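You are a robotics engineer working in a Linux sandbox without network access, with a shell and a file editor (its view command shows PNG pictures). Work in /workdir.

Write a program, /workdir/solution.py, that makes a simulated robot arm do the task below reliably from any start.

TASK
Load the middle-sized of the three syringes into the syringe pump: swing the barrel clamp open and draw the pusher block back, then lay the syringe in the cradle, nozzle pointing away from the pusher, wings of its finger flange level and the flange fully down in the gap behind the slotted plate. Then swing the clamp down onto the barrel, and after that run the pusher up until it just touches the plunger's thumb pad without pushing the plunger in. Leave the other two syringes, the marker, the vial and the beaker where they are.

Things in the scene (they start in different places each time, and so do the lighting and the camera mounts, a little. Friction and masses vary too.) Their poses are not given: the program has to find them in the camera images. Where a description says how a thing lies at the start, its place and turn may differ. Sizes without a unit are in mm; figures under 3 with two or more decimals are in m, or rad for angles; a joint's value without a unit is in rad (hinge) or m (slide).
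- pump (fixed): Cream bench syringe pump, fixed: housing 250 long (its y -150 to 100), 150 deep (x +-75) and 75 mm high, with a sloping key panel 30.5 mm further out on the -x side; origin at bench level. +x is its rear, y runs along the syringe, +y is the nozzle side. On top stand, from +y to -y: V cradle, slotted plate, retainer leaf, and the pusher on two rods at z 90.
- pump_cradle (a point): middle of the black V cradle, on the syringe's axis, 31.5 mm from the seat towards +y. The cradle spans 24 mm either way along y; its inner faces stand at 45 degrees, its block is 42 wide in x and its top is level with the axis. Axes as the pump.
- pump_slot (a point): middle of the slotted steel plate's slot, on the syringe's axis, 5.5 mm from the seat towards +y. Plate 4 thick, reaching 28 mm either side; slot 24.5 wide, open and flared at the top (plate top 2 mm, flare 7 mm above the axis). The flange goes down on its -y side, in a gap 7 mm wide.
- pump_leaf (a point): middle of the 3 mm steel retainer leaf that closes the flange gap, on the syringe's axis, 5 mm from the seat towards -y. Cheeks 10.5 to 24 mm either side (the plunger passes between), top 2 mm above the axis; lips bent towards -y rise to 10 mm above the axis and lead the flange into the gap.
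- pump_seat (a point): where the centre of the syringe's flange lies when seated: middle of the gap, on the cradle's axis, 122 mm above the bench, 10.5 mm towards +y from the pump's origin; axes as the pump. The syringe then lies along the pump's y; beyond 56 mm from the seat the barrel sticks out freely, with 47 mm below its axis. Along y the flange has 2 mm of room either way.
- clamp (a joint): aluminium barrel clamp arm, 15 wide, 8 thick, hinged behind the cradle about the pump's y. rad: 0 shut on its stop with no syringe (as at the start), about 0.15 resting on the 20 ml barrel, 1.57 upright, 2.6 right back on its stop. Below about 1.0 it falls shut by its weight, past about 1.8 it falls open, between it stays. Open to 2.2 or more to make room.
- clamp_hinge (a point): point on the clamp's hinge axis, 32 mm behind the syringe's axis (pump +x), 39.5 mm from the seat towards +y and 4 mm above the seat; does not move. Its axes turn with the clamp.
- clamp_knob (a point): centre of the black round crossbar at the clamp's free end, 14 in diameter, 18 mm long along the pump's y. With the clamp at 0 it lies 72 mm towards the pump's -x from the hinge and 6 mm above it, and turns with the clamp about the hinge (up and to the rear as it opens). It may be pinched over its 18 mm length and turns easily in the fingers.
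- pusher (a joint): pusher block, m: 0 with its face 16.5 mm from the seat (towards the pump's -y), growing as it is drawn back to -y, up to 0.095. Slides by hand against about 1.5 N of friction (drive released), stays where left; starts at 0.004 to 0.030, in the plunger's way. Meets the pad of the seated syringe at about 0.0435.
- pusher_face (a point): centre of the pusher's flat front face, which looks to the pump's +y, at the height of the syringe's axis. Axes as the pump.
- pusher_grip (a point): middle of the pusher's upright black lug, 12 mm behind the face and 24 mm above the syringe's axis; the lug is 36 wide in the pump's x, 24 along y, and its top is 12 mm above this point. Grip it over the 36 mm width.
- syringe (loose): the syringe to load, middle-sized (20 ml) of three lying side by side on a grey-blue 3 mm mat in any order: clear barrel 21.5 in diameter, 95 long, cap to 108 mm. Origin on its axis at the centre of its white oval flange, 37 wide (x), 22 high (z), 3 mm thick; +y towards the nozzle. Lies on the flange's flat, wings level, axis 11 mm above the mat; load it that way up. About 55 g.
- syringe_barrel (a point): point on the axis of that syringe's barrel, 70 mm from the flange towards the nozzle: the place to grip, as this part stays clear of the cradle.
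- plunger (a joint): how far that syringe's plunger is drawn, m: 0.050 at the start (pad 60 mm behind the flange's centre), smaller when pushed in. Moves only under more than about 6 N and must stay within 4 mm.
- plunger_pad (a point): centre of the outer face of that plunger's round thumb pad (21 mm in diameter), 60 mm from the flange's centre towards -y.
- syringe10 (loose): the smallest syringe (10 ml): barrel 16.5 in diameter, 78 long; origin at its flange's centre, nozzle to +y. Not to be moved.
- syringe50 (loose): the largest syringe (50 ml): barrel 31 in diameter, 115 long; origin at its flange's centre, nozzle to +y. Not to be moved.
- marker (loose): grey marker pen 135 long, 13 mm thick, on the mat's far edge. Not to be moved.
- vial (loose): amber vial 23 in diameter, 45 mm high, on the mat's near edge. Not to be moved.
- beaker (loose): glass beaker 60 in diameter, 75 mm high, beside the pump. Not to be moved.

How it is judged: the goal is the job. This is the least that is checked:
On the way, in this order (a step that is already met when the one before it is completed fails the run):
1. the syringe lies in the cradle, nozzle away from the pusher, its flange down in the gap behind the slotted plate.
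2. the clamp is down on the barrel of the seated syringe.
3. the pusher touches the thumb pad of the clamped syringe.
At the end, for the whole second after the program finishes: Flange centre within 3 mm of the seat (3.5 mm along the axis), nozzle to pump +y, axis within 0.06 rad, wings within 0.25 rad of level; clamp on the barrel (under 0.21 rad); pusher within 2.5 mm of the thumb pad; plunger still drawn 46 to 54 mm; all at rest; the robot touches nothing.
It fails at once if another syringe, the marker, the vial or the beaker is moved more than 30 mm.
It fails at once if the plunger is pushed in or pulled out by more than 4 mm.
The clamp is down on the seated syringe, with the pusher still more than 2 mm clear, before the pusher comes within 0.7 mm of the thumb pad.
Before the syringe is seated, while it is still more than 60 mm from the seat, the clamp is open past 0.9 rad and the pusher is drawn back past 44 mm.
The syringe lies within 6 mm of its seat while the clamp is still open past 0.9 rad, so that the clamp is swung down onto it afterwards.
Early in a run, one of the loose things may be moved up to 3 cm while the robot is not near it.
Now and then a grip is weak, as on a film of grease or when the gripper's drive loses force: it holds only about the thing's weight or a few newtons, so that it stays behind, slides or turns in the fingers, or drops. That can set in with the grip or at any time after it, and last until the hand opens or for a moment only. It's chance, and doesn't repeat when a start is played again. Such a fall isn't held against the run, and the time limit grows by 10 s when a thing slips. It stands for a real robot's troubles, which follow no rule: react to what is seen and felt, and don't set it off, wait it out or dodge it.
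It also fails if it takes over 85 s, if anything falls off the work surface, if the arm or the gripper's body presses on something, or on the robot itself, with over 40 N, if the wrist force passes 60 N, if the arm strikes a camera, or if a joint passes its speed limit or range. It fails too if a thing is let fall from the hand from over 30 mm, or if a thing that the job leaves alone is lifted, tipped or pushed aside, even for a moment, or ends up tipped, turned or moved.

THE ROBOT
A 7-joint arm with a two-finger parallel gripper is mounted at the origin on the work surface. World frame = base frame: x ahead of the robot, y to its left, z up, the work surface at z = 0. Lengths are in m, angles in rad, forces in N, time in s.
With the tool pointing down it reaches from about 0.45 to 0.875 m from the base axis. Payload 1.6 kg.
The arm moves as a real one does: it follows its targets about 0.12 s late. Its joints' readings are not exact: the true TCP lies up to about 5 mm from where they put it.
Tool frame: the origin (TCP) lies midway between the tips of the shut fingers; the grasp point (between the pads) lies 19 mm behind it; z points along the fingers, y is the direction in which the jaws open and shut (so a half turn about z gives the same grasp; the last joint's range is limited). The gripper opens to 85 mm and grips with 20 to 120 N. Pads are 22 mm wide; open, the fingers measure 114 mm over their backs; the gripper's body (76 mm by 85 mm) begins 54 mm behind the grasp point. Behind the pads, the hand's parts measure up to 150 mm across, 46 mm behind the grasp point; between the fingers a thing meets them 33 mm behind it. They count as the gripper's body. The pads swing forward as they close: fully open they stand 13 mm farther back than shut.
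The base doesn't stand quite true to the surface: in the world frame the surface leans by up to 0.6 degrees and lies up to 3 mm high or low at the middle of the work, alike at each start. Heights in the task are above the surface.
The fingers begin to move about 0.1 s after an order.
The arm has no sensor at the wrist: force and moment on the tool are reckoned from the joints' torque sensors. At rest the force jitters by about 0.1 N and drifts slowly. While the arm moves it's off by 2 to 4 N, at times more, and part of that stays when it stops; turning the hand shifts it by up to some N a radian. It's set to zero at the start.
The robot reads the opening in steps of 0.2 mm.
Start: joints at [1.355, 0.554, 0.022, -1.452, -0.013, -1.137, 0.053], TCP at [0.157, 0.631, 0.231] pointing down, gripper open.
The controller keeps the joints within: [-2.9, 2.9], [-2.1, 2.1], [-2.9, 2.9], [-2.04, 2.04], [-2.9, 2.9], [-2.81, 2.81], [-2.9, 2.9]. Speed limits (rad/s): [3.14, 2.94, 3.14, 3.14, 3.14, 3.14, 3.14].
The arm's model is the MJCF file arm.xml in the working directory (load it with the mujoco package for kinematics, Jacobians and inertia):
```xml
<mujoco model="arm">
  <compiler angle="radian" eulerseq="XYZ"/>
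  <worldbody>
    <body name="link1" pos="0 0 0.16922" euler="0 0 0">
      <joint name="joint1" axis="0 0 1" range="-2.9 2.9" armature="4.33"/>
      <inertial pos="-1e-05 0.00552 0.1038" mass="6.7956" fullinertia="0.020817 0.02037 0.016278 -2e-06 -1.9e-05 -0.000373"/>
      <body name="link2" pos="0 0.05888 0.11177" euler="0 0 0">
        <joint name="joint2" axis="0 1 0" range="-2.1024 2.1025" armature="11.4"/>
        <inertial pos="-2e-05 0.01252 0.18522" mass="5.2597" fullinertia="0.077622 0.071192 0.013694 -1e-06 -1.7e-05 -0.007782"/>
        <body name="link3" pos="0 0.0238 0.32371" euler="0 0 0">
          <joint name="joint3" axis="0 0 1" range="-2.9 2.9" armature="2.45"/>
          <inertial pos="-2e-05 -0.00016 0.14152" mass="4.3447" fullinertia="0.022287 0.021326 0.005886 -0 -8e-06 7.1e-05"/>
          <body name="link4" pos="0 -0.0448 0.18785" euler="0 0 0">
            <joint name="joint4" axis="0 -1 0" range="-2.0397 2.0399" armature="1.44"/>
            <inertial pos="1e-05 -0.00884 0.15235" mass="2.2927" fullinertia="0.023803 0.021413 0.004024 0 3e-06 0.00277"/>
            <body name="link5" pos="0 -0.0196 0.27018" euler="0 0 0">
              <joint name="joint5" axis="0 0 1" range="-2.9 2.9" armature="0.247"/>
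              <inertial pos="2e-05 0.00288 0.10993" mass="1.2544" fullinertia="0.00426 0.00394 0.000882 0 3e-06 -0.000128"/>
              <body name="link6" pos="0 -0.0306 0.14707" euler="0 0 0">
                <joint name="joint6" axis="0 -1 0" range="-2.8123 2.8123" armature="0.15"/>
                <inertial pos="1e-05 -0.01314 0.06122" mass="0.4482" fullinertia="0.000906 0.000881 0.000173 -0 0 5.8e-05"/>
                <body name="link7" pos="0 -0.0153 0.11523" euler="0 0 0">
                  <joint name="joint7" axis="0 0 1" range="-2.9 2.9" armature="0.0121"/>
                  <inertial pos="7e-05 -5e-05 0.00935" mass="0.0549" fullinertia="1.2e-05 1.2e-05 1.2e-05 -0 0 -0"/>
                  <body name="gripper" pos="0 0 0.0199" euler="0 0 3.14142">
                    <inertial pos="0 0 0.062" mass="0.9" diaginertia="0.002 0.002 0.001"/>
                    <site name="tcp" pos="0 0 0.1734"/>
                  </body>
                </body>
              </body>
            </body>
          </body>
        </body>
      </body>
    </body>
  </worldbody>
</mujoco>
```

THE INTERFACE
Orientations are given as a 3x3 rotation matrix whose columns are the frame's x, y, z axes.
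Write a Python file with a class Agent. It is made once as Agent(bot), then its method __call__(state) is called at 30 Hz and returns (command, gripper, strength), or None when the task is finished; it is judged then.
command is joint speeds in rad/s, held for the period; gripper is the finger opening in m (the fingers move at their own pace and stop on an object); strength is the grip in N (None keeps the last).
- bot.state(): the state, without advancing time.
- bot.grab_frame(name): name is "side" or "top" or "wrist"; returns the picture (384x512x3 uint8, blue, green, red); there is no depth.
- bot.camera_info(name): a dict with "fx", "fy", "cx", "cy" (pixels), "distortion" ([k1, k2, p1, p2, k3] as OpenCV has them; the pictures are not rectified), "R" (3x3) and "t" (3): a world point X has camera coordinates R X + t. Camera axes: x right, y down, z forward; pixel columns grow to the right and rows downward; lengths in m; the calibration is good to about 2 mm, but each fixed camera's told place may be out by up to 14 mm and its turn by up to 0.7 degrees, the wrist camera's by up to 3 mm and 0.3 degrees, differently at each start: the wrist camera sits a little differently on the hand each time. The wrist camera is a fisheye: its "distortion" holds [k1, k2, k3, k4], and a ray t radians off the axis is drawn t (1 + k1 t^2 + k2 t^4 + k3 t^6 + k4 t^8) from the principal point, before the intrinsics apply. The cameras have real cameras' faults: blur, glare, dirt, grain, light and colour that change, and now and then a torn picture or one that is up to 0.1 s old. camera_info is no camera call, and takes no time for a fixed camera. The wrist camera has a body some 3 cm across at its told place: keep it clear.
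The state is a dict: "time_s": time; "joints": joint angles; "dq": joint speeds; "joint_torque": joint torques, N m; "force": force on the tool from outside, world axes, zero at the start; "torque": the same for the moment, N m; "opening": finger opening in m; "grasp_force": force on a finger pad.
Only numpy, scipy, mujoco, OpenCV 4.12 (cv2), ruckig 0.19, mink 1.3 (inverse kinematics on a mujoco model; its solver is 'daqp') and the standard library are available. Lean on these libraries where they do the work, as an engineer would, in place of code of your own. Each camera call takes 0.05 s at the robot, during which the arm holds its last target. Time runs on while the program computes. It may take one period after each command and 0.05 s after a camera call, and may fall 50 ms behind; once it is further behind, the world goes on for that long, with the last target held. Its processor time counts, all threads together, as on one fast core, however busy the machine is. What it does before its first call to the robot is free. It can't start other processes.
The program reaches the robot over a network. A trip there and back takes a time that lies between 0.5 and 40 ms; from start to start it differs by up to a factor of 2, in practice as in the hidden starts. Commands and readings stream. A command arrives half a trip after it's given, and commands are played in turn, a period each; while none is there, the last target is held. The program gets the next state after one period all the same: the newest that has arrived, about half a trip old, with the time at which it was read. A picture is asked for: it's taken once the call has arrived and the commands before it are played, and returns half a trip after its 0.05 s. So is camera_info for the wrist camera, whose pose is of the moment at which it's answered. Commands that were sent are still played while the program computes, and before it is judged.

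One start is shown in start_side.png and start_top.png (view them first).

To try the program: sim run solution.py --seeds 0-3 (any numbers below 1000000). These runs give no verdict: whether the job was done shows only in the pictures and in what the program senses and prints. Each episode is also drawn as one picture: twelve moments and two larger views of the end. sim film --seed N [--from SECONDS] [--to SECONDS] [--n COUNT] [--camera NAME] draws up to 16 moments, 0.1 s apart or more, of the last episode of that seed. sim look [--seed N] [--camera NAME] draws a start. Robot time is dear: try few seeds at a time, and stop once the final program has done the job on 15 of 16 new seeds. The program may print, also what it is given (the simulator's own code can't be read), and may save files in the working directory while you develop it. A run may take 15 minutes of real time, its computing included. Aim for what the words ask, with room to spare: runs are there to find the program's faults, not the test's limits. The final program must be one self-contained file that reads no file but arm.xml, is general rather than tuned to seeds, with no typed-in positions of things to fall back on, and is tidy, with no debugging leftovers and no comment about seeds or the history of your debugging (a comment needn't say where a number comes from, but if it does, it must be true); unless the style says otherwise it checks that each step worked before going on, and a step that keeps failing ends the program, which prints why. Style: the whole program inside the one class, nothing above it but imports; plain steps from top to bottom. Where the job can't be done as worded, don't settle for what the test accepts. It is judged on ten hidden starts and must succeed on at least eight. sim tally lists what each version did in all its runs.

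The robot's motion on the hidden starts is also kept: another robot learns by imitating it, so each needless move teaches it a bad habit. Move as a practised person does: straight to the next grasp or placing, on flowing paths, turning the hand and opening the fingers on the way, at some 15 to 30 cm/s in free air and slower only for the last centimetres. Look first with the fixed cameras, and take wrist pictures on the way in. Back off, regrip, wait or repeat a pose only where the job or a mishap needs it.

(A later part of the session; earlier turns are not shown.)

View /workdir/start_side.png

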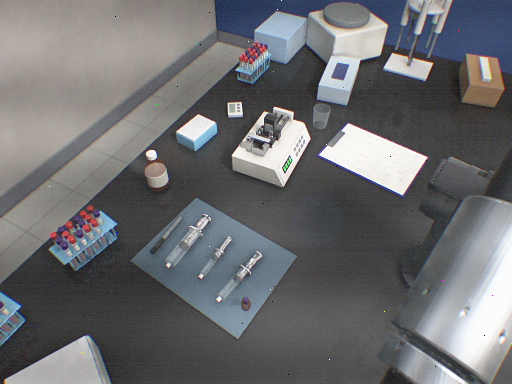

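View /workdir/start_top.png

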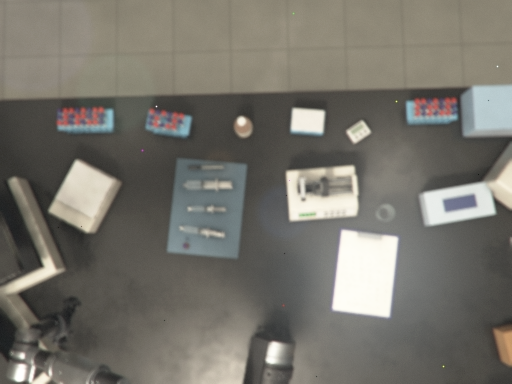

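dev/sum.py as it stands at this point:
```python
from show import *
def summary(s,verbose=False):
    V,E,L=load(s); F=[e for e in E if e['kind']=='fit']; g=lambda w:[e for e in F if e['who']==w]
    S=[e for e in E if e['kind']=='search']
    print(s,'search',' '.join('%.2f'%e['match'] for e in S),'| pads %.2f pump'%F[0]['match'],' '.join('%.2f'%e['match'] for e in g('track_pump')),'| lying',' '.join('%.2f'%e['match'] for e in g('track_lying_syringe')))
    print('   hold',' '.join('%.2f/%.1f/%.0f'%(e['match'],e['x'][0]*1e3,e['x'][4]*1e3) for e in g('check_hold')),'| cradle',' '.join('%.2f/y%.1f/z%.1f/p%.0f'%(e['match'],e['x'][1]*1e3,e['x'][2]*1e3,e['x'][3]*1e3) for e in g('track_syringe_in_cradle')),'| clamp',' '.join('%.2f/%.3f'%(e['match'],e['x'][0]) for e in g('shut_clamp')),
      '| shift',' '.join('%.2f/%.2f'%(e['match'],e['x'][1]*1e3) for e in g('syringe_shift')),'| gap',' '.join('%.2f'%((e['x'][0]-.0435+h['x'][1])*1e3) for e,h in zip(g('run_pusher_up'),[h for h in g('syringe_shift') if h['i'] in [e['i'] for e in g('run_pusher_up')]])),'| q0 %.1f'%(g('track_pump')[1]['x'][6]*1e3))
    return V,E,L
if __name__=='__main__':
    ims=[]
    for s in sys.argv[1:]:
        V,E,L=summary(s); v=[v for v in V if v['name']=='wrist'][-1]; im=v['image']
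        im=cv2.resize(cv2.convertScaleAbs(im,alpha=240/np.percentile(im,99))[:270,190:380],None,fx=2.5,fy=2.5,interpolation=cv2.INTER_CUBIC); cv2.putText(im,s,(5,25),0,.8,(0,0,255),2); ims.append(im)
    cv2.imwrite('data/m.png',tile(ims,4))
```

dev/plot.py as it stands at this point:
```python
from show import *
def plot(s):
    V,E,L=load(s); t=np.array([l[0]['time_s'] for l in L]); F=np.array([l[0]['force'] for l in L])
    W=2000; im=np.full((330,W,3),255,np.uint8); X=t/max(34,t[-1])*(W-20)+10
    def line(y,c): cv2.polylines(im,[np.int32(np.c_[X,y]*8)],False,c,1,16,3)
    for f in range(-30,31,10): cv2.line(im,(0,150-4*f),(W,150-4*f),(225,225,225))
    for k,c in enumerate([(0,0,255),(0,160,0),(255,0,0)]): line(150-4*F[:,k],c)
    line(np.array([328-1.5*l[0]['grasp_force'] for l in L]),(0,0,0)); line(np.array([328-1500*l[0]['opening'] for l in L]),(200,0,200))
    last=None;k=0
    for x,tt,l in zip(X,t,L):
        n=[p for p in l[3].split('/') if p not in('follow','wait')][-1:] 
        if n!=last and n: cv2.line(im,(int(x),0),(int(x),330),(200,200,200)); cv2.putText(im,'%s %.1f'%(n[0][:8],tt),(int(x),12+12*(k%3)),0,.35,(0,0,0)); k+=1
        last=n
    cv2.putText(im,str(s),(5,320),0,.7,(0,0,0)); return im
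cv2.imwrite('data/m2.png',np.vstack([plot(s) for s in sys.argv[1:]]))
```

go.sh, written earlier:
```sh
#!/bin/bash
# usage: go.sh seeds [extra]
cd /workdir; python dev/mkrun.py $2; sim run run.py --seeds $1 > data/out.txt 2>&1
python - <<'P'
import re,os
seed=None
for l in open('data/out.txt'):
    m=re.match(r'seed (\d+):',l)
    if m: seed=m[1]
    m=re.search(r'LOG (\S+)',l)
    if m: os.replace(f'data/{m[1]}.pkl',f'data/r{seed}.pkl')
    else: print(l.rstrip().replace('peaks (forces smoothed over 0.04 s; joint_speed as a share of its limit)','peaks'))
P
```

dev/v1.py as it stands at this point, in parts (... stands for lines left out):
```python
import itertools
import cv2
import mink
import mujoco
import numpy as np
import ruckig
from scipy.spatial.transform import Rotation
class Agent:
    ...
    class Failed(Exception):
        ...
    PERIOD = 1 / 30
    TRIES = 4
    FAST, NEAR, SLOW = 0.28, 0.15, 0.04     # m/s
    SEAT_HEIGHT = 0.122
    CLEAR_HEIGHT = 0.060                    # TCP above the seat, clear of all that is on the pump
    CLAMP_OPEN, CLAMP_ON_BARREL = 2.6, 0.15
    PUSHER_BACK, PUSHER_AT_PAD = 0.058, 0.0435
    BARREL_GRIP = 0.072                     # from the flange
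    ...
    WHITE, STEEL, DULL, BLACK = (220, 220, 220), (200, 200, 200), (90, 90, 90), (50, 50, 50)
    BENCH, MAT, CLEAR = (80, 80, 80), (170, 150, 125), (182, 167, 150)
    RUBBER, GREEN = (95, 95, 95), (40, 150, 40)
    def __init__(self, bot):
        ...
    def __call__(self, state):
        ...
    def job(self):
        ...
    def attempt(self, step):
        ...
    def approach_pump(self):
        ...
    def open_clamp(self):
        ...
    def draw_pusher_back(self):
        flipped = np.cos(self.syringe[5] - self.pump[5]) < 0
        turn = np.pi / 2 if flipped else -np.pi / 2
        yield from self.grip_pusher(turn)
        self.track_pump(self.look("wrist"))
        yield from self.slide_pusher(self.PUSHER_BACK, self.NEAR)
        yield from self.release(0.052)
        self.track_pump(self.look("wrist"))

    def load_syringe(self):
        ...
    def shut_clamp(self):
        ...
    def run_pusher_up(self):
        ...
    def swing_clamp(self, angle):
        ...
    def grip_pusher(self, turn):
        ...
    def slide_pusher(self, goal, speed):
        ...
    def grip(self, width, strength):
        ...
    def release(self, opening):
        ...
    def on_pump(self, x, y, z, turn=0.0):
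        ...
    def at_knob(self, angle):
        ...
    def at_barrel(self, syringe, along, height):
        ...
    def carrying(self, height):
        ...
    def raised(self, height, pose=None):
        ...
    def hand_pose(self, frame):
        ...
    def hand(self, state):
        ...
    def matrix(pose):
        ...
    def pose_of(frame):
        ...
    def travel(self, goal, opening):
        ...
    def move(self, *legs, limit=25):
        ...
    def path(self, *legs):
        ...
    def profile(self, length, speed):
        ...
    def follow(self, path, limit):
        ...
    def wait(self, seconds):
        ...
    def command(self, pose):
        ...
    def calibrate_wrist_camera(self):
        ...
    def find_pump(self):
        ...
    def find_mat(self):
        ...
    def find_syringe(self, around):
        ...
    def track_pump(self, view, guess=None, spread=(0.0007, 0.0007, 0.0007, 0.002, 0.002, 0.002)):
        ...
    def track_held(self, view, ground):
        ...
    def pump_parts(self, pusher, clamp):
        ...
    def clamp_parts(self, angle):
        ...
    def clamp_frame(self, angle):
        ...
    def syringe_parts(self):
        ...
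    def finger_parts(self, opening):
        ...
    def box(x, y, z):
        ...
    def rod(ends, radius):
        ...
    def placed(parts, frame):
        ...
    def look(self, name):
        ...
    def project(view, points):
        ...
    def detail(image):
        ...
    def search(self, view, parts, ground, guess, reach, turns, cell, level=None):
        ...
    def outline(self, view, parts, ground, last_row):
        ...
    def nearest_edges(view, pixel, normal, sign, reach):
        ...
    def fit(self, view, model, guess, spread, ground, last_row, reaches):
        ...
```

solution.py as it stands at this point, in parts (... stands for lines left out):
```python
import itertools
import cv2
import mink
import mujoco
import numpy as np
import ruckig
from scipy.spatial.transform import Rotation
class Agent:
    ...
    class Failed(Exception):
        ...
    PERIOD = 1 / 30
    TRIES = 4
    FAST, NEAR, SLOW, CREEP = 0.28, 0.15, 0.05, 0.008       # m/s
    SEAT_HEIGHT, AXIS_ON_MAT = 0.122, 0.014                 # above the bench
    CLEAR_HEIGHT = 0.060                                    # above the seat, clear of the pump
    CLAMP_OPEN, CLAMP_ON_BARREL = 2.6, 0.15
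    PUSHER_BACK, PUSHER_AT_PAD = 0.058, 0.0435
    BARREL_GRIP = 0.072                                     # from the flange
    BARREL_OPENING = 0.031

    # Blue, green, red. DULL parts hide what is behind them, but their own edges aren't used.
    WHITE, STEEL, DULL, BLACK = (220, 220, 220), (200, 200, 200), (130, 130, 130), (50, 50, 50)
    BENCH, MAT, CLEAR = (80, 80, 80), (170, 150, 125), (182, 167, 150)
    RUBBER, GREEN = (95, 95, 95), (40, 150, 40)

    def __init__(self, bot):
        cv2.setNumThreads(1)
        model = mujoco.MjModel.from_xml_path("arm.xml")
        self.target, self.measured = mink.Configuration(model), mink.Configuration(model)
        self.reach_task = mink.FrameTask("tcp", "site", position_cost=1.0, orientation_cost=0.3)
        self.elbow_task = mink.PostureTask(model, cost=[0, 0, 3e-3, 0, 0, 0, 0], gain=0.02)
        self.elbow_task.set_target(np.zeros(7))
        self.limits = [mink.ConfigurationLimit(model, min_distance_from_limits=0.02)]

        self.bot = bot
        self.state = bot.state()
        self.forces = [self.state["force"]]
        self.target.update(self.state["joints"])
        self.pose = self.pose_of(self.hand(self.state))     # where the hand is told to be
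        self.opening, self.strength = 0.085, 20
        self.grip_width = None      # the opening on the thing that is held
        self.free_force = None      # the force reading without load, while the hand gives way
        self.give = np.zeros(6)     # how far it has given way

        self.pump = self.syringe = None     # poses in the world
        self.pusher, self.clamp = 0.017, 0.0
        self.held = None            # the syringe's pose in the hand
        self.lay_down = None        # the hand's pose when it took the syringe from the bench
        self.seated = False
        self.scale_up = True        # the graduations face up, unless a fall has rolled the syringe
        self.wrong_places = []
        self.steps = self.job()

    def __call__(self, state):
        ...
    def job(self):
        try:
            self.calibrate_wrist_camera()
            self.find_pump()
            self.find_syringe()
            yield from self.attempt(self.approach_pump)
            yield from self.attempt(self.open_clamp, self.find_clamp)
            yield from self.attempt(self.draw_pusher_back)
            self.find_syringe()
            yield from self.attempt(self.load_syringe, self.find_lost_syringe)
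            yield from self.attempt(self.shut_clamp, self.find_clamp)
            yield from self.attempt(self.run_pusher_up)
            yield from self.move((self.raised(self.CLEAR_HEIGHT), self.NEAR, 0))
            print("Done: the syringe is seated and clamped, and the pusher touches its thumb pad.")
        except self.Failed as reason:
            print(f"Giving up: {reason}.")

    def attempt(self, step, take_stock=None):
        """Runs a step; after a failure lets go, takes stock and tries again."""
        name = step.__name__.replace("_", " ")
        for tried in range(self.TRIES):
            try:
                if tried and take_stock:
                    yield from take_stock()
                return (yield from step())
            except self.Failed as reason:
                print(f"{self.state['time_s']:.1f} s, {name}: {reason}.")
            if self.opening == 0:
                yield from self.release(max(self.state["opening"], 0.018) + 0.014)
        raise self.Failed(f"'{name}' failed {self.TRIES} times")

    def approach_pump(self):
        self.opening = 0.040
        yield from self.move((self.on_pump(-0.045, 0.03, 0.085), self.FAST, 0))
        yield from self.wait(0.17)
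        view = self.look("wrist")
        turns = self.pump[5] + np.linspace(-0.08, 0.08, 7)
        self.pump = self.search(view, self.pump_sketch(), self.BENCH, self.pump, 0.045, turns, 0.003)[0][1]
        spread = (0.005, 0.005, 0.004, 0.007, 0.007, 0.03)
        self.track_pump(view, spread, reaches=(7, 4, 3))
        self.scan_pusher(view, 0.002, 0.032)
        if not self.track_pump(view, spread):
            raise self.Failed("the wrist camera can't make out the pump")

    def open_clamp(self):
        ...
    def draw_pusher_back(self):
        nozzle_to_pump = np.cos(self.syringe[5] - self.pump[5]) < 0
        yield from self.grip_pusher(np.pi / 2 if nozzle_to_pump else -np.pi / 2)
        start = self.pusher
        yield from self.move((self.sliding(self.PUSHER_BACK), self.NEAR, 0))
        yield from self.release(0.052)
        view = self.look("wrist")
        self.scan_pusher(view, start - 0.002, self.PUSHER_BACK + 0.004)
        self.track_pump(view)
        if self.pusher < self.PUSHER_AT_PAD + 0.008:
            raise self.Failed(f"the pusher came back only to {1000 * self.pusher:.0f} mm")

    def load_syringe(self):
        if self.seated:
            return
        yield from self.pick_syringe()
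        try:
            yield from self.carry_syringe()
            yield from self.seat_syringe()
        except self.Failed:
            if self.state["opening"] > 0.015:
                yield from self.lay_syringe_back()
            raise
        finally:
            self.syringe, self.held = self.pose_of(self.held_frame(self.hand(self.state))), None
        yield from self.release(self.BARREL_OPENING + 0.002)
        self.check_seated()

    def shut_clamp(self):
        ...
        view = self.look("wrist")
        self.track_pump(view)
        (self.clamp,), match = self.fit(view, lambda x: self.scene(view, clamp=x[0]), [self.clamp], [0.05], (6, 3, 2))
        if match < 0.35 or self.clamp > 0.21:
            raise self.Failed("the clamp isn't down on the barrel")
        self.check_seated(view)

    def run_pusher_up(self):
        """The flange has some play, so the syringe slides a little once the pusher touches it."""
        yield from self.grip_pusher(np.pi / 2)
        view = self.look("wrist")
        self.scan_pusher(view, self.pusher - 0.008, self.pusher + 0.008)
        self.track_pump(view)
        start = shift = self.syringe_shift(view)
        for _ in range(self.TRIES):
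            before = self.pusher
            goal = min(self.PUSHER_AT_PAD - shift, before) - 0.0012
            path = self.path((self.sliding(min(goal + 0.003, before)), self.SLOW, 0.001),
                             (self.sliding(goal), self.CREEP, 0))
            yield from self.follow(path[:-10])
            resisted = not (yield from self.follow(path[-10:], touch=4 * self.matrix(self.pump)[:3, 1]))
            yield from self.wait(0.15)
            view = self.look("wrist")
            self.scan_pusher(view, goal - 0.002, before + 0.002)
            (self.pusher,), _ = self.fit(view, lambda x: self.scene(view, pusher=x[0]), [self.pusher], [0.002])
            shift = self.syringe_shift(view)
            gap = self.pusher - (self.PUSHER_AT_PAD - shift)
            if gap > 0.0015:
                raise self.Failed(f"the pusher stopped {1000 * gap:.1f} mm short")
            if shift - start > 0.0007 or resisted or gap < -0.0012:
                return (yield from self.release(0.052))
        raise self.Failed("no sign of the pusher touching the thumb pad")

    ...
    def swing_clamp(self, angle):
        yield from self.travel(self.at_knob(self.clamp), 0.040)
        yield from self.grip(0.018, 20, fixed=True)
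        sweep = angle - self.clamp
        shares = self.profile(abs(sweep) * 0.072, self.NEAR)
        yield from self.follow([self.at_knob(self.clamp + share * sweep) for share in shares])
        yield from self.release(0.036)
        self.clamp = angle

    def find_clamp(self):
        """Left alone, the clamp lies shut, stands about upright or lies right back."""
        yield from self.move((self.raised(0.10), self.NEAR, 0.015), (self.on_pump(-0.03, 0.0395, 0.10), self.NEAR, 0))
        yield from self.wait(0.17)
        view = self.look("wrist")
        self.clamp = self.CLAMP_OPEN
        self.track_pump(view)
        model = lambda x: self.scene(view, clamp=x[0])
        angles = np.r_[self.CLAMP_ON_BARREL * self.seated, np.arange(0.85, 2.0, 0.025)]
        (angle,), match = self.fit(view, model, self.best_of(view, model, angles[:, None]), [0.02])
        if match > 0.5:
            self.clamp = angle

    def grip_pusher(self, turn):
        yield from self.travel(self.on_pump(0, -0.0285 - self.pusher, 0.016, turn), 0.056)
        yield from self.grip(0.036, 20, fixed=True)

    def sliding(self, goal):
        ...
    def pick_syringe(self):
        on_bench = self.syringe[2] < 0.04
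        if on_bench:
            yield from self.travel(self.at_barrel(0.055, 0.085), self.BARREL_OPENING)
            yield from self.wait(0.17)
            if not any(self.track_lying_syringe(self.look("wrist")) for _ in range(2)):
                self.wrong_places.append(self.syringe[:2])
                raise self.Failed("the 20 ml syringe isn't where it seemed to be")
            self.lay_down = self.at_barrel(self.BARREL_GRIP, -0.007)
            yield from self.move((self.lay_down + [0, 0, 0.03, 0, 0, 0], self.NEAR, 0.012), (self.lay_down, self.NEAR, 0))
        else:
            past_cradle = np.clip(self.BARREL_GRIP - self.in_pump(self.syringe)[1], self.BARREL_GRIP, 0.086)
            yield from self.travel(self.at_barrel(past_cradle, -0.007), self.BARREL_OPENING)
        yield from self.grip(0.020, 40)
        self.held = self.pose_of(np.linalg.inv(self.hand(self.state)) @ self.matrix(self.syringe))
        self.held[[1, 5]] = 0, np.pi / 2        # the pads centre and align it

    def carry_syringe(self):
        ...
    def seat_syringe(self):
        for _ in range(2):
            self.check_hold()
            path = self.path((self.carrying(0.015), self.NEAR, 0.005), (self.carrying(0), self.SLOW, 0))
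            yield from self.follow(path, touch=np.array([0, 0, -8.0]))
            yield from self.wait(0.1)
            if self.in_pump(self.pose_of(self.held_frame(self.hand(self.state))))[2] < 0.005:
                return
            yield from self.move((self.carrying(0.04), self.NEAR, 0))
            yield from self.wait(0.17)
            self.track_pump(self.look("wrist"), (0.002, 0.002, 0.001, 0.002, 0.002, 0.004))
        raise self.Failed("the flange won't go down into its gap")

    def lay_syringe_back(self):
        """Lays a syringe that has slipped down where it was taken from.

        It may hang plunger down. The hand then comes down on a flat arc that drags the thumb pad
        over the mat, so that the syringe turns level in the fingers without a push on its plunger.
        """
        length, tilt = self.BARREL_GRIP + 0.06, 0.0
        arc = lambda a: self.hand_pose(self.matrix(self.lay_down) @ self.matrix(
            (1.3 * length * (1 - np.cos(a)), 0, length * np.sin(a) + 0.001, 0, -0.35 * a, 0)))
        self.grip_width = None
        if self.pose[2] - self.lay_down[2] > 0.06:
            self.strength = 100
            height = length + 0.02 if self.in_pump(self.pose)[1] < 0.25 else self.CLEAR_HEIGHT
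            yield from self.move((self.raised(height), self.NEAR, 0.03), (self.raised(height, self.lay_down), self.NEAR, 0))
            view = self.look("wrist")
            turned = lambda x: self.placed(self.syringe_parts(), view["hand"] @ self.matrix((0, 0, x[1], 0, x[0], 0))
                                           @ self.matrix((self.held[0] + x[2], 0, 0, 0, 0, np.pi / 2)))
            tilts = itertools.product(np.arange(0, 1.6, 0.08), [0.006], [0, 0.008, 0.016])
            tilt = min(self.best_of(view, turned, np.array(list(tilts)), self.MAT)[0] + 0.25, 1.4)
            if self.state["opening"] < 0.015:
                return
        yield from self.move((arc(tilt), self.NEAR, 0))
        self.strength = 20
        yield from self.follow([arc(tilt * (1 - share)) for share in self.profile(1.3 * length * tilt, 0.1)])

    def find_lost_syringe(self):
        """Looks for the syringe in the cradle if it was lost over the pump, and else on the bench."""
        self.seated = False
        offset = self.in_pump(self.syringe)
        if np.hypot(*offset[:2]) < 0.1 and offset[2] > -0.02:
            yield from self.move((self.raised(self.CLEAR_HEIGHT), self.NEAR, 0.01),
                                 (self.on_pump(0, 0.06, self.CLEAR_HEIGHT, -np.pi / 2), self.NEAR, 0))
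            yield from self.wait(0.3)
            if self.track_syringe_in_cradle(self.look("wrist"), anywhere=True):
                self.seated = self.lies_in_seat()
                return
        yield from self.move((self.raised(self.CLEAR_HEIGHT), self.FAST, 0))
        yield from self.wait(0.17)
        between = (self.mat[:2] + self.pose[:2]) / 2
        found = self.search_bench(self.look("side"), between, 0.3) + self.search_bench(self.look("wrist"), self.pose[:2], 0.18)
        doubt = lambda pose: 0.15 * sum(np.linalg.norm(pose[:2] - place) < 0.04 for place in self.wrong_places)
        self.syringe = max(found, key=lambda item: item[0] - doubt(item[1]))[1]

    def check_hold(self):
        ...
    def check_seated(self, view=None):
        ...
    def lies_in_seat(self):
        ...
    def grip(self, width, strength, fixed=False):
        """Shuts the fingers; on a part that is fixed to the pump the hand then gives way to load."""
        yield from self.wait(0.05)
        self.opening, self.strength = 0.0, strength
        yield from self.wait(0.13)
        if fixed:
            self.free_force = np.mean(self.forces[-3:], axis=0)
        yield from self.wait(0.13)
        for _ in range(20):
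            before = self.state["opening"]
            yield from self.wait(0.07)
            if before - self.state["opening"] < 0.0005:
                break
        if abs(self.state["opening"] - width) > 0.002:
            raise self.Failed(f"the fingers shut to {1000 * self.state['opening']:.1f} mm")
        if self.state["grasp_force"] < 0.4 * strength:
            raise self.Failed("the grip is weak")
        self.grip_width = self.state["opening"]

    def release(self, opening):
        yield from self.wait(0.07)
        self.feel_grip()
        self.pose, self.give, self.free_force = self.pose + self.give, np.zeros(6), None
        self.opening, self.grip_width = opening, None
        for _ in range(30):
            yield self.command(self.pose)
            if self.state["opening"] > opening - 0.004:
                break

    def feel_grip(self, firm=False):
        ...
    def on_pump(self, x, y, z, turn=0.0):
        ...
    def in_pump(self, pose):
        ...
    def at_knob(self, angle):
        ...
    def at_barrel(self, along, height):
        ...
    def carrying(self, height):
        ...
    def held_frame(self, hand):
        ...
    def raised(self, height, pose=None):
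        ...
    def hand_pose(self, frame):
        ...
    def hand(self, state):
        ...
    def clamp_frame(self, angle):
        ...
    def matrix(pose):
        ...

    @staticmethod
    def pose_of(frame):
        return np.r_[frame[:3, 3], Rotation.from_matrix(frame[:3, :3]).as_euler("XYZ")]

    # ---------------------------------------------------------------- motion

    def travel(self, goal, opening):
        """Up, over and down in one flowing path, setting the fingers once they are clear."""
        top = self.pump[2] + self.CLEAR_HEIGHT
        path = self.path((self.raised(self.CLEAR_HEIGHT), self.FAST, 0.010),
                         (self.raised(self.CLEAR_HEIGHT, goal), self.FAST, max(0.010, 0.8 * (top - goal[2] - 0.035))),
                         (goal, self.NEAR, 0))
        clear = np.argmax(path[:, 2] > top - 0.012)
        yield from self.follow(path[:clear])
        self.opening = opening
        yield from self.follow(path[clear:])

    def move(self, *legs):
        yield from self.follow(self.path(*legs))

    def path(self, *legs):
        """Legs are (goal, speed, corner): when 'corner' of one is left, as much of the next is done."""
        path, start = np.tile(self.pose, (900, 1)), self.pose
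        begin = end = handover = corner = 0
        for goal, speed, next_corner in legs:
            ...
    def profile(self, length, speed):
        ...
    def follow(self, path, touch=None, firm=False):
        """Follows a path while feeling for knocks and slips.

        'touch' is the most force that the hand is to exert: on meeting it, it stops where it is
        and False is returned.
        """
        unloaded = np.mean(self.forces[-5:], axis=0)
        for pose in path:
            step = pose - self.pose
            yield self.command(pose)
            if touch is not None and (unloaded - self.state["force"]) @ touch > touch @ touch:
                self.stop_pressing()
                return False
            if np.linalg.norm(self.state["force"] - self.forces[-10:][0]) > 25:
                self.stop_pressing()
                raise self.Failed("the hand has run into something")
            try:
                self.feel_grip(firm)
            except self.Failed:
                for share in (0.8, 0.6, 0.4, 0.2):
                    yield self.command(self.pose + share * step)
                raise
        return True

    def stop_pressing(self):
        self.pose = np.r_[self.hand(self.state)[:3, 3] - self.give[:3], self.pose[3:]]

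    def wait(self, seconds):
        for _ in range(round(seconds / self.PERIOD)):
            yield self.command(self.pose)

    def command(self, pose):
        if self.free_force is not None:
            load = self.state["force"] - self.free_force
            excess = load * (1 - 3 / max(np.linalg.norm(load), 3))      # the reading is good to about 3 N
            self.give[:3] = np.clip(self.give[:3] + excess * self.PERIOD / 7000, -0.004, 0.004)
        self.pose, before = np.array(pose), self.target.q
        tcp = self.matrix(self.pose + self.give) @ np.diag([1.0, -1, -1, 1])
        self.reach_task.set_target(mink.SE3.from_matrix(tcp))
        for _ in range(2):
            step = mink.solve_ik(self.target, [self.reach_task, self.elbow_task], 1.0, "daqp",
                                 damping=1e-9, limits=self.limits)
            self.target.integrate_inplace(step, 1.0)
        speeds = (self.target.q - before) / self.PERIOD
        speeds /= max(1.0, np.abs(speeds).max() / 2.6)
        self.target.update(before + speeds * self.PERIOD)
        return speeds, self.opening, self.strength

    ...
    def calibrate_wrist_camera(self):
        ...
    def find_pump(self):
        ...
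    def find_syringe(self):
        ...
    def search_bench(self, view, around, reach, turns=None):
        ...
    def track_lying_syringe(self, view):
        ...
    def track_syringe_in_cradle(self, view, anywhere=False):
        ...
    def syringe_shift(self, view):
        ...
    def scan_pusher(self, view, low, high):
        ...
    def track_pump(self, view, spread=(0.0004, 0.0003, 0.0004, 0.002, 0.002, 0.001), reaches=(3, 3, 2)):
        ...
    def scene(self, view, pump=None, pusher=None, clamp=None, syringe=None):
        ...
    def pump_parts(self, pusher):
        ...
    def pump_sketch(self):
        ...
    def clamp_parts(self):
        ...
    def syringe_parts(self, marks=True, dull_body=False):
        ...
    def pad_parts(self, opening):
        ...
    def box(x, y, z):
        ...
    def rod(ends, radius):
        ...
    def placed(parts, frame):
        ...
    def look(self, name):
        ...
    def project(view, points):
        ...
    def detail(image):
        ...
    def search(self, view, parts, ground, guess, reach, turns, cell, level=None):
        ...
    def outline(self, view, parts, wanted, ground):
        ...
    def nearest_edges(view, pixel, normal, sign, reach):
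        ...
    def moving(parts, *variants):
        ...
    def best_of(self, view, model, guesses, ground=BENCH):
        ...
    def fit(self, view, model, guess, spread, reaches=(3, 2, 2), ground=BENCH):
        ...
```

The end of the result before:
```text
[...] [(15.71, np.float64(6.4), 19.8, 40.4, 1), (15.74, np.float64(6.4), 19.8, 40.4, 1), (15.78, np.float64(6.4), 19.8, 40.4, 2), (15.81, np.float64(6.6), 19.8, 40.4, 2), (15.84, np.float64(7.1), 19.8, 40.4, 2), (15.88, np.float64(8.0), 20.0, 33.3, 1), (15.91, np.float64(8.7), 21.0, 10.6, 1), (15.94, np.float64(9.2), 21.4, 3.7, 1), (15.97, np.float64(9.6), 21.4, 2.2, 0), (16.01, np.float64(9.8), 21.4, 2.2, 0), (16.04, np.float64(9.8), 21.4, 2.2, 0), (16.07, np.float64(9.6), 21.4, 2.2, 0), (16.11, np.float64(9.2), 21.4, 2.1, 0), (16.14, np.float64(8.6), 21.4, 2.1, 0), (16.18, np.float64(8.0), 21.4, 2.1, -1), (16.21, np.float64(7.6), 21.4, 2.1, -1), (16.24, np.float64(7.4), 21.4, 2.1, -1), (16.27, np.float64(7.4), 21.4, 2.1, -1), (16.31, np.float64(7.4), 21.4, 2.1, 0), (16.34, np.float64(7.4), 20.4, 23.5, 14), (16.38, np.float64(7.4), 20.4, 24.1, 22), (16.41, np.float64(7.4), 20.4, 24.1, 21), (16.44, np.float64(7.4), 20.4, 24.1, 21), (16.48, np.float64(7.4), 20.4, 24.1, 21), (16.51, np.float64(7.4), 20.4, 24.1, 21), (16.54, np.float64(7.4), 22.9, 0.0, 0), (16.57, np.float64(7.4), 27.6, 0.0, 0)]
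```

```bash
cd /workdir; cat > dev/ed.py <<'E'
class Ed:
    def __init__(s): s.t=open('solution.py').read()
    def rep(s,a,b,n=1):
        assert s.t.count(a)>=1 and (n is None or s.t.count(a)==n),(a,s.t.count(a)); s.t=s.t.replace(a,b)
    def fn(s,name,new):
        import re
        a=s.t.index('    def %s('%name); m=re.compile(r'\n    (def |@|# ---)').search(s.t,a+5); b=m.start()+1 if m else len(s.t)
        s.t=s.t[:a]+(new.strip('\n')+'\n'+('\n' if m else '') if new else '')+s.t[b:]
    def save(s): open('solution.py','w').write(s.t)
E
cat > dev/e1.py <<'E'
from ed import Ed
e=Ed()
e.fn('run_pusher_up','''
    def run_pusher_up(self):
        """The flange has 2 mm of play, so the syringe is seen to slide a little on being touched."""
        yield from self.grip_pusher(np.pi / 2)
        self.track_pump(self.look("wrist"))
        gap, start = self.measure_gap(self.pusher - 0.006, self.pusher + 0.006)
        axis = self.matrix(self.pump)[:3, 1]
        for _ in range(self.TRIES):
            before, hand = self.pusher, self.hand(self.state)
            goal = before - max(gap, 0) - 0.0014
            path = self.path((self.sliding(min(goal + 0.003, before)), self.SLOW, 0.001), (self.sliding(goal), self.CREEP, 0))
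            yield from self.follow(path, touch=9 * axis)
            yield from self.settle()
            gap, shift = self.measure_gap(goal - 0.002, before + 0.002)
            if gap < 0.0006 and (shift - start > 0.0007 or gap < -0.001):
                return (yield from self.release(0.048))
            if (self.hand(self.state) - hand)[:3, 3] @ axis - (before - self.pusher) > 0.002:
                raise self.Failed("the fingers have slid along the lug")
        raise self.Failed("no sign of the pusher touching the thumb pad")
''')
e.rep('''        self.track_pump(self.look("wrist"))
        gap, start = self.measure_gap(self.pusher - 0.006, self.pusher + 0.006)
''','''        gap, start = self.measure_gap(self.pusher - 0.006, self.pusher + 0.006, with_pump=True)
''')
e.fn('syringe_shift','''
    def measure_gap(self, low, high, with_pump=False):
        """The gap between pusher and thumb pad, and the syringe's shift from the seat towards the nozzle."""
        frame = lambda x: self.matrix(self.pump) @ self.matrix((x[0], x[1], 0, 0, 0, 0))
        shifts = np.c_[np.zeros(7), np.linspace(-0.003, 0.003, 7)]
        for _ in range(self.TRIES):
            view = self.look("wrist")
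            self.scan_pusher(view, low, high)
            if with_pump:
                self.track_pump(view)
            model = lambda x: self.scene(view, pusher=x[0])
            (self.pusher,), pusher_match = self.fit(view, model, [self.pusher], [0.002])
            model = lambda x: self.scene(view, syringe=frame(x))
            x, syringe_match = self.fit(view, model, self.best_of(view, model, shifts), (0.0005, 0.002))
            if min(pusher_match, syringe_match) > 0.4:
                self.syringe = self.pose_of(frame(x))
                return self.pusher - self.PUSHER_AT_PAD + x[1], x[1]
        raise self.Failed("the wrist camera can't make out pusher and syringe")
''')
e.fn('grip','''
    def grip(self, width, strength, give_way=None):
        """Shuts the fingers gently; the hand then gives way to load along the axes 'give_way'."""
        self.strength = strength
        while self.opening > width - 0.002:
            self.opening -= 0.07 * self.PERIOD
            yield self.command(self.pose)
        self.opening, self.give_axes, self.free_force = 0.0, give_way, np.median(self.forces[-4:], axis=0)
        yield from self.wait(0.13)
        for _ in range(20):
            before = self.state["opening"]
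            yield from self.wait(0.07)
            if before - self.state["opening"] < 0.0005:
                break
        if abs(self.state["opening"] - width) > 0.002:
            raise self.Failed(f"the fingers shut to {1000 * self.state['opening']:.1f} mm")
        if self.state["grasp_force"] < 0.4 * strength:
            raise self.Failed("the grip is weak")
        self.grip_width = self.state["opening"]
''')
e.rep('''        self.free_force = None      # the force reading without load, while the hand gives way
        self.give = np.zeros(6)     # how far it has given way
''','''        self.give_axes = None       # along these the hand gives way while it holds a part of the pump
        self.free_force = None      # the force reading before it took hold
        self.give = np.zeros(6)     # how far it has given way
''')
e.rep('self.pose, self.give, self.free_force = self.pose','self.pose, self.give, self.give_axes = self.pose')
e.rep('''        if self.free_force is not None:
            load = self.state["force"] - self.free_force
''','''        if self.give_axes is not None:
            load = self.give_axes @ self.give_axes.T @ (self.state["force"] - self.free_force)
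''')
e.rep('self.grip(0.018, 20, fixed=True)','self.grip(0.018, 20, give_way=np.eye(3))')
e.rep('self.grip(0.036, 20, fixed=True)','self.grip(0.036, 20, give_way=self.matrix(self.pump)[:3, [0, 2]])')
e.rep('0.016, turn), 0.056)','0.016, turn), 0.048)'); e.rep('self.release(0.052)','self.release(0.048)')
e.rep('self.at_knob(self.clamp), 0.040)','self.at_knob(self.clamp), 0.032)'); e.rep('self.release(0.036)','self.release(0.032)'); e.rep('self.opening = 0.040','self.opening = 0.032')
e.rep('self.release(self.BARREL_OPENING + 0.002)','self.release(self.BARREL_OPENING)'); e.rep('BARREL_OPENING = 0.031','BARREL_OPENING = 0.032')
e.rep('0.018) + 0.014)','0.020) + 0.012)')
e.rep('yield from self.wait(0.17)','yield from self.settle()',None)
e.rep('''            yield from self.wait(0.1)
            if self.in_pump''','''            yield from self.settle()
            if self.in_pump''')
e.rep('''        yield from self.wait(0.07)
        self.feel_grip()''','''        yield from self.wait(0.03)
        self.feel_grip()''')
e.rep('''    def wait(self''','''    def settle(self):
        """Lets the arm, which follows late, come to rest."""
        yield from self.wait(0.13)
        for _ in range(12):
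            if np.abs(self.state["dq"]).max() < 0.012:
                break
            yield self.command(self.pose)

    def wait(self''')
e.fn('travel','''
    def travel(self, goal, opening):
        """Up, over and down in one flowing path, setting the fingers once they are clear."""
        close_by = np.linalg.norm((goal - self.pose)[:2]) < 0.06 and abs(goal[5] - self.pose[5]) < 0.5
        height = max(self.pose[2], goal[2]) - self.pump[2] if close_by else self.CLEAR_HEIGHT
        top = self.pump[2] + height
        path = self.path((self.raised(height), self.FAST, 0.010),
                         (self.raised(height, goal), self.FAST, max(0.010, 0.8 * (top - goal[2] - 0.035))),
                         (goal, self.NEAR, 0))
        clear = np.argmax(path[:, 2] > top - 0.012)
        yield from self.follow(path[:clear])
        self.opening = opening
        yield from self.follow(path[clear:])
''')
e.rep('self.state["force"] - self.forces[-10:][0]) > 25','self.state["force"] - np.median(self.forces[-15:], axis=0)) > 25')
e.rep('length * np.sin(a) + 0.001','length * np.sin(a) + 0.004')
e.rep('''        yield from self.move((arc(tilt), self.NEAR, 0))
        self.strength = 20
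        yield from self.follow([arc(tilt * (1 - share)) for share in self.profile(1.3 * length * tilt, 0.1)])
''','''            yield from self.move((arc(tilt), self.NEAR, 0))
            self.strength = 20
            yield from self.follow([arc(tilt * (1 - share)) for share in self.profile(1.3 * length * tilt, 0.1)])
        yield from self.move((arc(0), self.NEAR, 0))
        yield from self.settle()
''')
e.rep('length, tilt = self.BARREL_GRIP + 0.06, 0.0','length = self.BARREL_GRIP + 0.06')
e.rep('if self.pose[2] - self.lay_down[2] > 0.06:','if self.pose[2] - self.lay_down[2] > 0.03:')
e.rep('''        offset = self.in_pump(self.syringe)
''','''        offset = self.in_pump(self.syringe)
        if self.syringe[2] < 0.04 and not self.doubt(self.syringe):
            return      # it was left on the mat, under the hand
''')
e.rep('''        doubt = lambda pose: 0.15 * sum(np.linalg.norm(pose[:2] - place) < 0.04 for place in self.wrong_places)
        self.syringe = max(found, key=lambda item: item[0] - doubt(item[1]))[1]
''','''        self.syringe = max(found, key=lambda item: item[0] - 0.15 * self.doubt(item[1]))[1]

    def doubt(self, pose):
        """How often the syringe was sought here in vain."""
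        return sum(np.linalg.norm(pose[:2] - place) < 0.04 for place in self.wrong_places)
''')
e.rep('''        if on_bench:
''','''        if on_bench:
            self.syringe[2:5] = self.AXIS_ON_MAT, 0, 0
''')
e.rep('TRIES = 4','TRIES = 5')
e.save()
E
python dev/e1.py
python - <<'E'
s=open('dev/sum.py').read()
a=s.index("      '| shift'"); b=s.index("'| q0")
s=s[:a]+"      '| pusher/shift/gap',' '.join('%.2f,%.2f:%.2f/%.2f'%(e['match'],h['match'],h['x'][1]*1e3,(e['x'][0]-.0435+h['x'][1])*1e3) for e,h in zip(g('measure_gap')[::2],g('measure_gap')[1::2])),"+s[b:]
open('dev/sum.py','w').write(s)
E
dev/go.sh 5-8; python dev/sum.py 5 6 7 8; python dev/plot.py 5 6 7 8
```

View /workdir/data/m.png

View /workdir/data/m2.png

```text
seed 5: ran (32.01 s, 2.48 s of it while the program computed)
  peaks: {'wrist_N': 12.8, 'joint_speed': 0.69}
  printed:
    11.2 s, draw pusher back: the pusher came back only to 51 mm.
    Done: the syringe is seated and clamped, and the pusher touches its thumb pad.
seed 6: ran (30.5 s, 1.76 s of it while the program computed)
  peaks: {'wrist_N': 13.0, 'joint_speed': 0.68}
  printed:
    Done: the syringe is seated and clamped, and the pusher touches its thumb pad.
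seed 7: ran (32.23 s, 1.53 s of it while the program computed)
  peaks: {'wrist_N': 12.73, 'joint_speed': 0.69}
  printed:
    11.1 s, draw pusher back: the pusher came back only to 50 mm.
    Done: the syringe is seated and clamped, and the pusher touches its thumb pad.
seed 8: ran (29.55 s, 1.47 s of it while the program computed)
  peaks: {'wrist_N': 12.74, 'joint_speed': 0.68}
  printed:
    Done: the syringe is seated and clamped, and the pusher touches its thumb pad.
seed 5 drawn, picture: /workdir/pics/film_26_5.png
seed 6 drawn, picture: /workdir/pics/film_26_6.png
seed 7 drawn, picture: /workdir/pics/film_26_7.png
seed 8 drawn, picture: /workdir/pics/film_26_8.png
4 run
5 search 0.74 0.72 0.58 0.62 0.67 0.59 0.65 0.51 | pads 0.74 pump 0.91 0.92 0.77 0.78 0.88 0.91 | lying 0.84
   hold 0.89/0.1/8 0.82/-0.0/8 | cradle 0.81/y-0.7/z-0.4/p5 0.75/y-0.6/z0.5/p-3 | clamp 0.87/0.138 | pusher/shift/gap 0.82,0.73:-0.44/21.78 0.82,0.93:-0.58/0.51 0.82,0.83:1.23/-0.28 | q0 10.2
6 search 0.72 0.65 0.51 0.49 0.64 0.55 0.66 0.57 | pads 0.84 pump 0.91 0.92 0.68 0.88 0.93 | lying 0.91
   hold 0.86/-0.0/0 0.84/-0.5/24 | cradle 0.83/y-0.8/z-1.1/p9 0.79/y-1.0/z0.4/p-6 | clamp 0.90/0.147 | pusher/shift/gap 0.86,0.78:-0.89/15.95 0.84,0.70:-0.86/-0.02 0.84,0.72:0.91/-0.05 | q0 9.9
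7 search 0.67 0.68 0.48 0.55 0.44 0.61 0.47 0.57 | pads 0.85 pump 0.85 0.89 0.76 0.71 0.76 0.73 | lying 0.91
   hold 0.91/0.3/2 0.89/-0.3/14 | cradle 0.94/y-0.5/z-1.5/p18 0.81/y-0.9/z0.9/p-7 | clamp 0.80/0.141 | pusher/shift/gap 0.77,0.78:-1.11/22.68 0.78,0.69:-1.28/-0.05 0.78,0.70:0.09/-0.08 | q0 17.9
8 search 0.73 0.66 0.58 0.54 0.65 0.54 0.64 0.68 | pads 0.82 pump 0.79 0.90 0.88 0.89 0.94 | lying 0.83
   hold 0.85/0.2/-9 0.83/-0.3/2 | cradle 0.85/y-0.7/z-0.1/p3 0.79/y-0.8/z0.7/p-6 | clamp 0.88/0.151 | pusher/shift/gap 0.89,0.92:-0.82/15.06 0.85,0.72:-0.92/-0.12 0.83,0.71:0.07/-0.40 | q0 11.7
```

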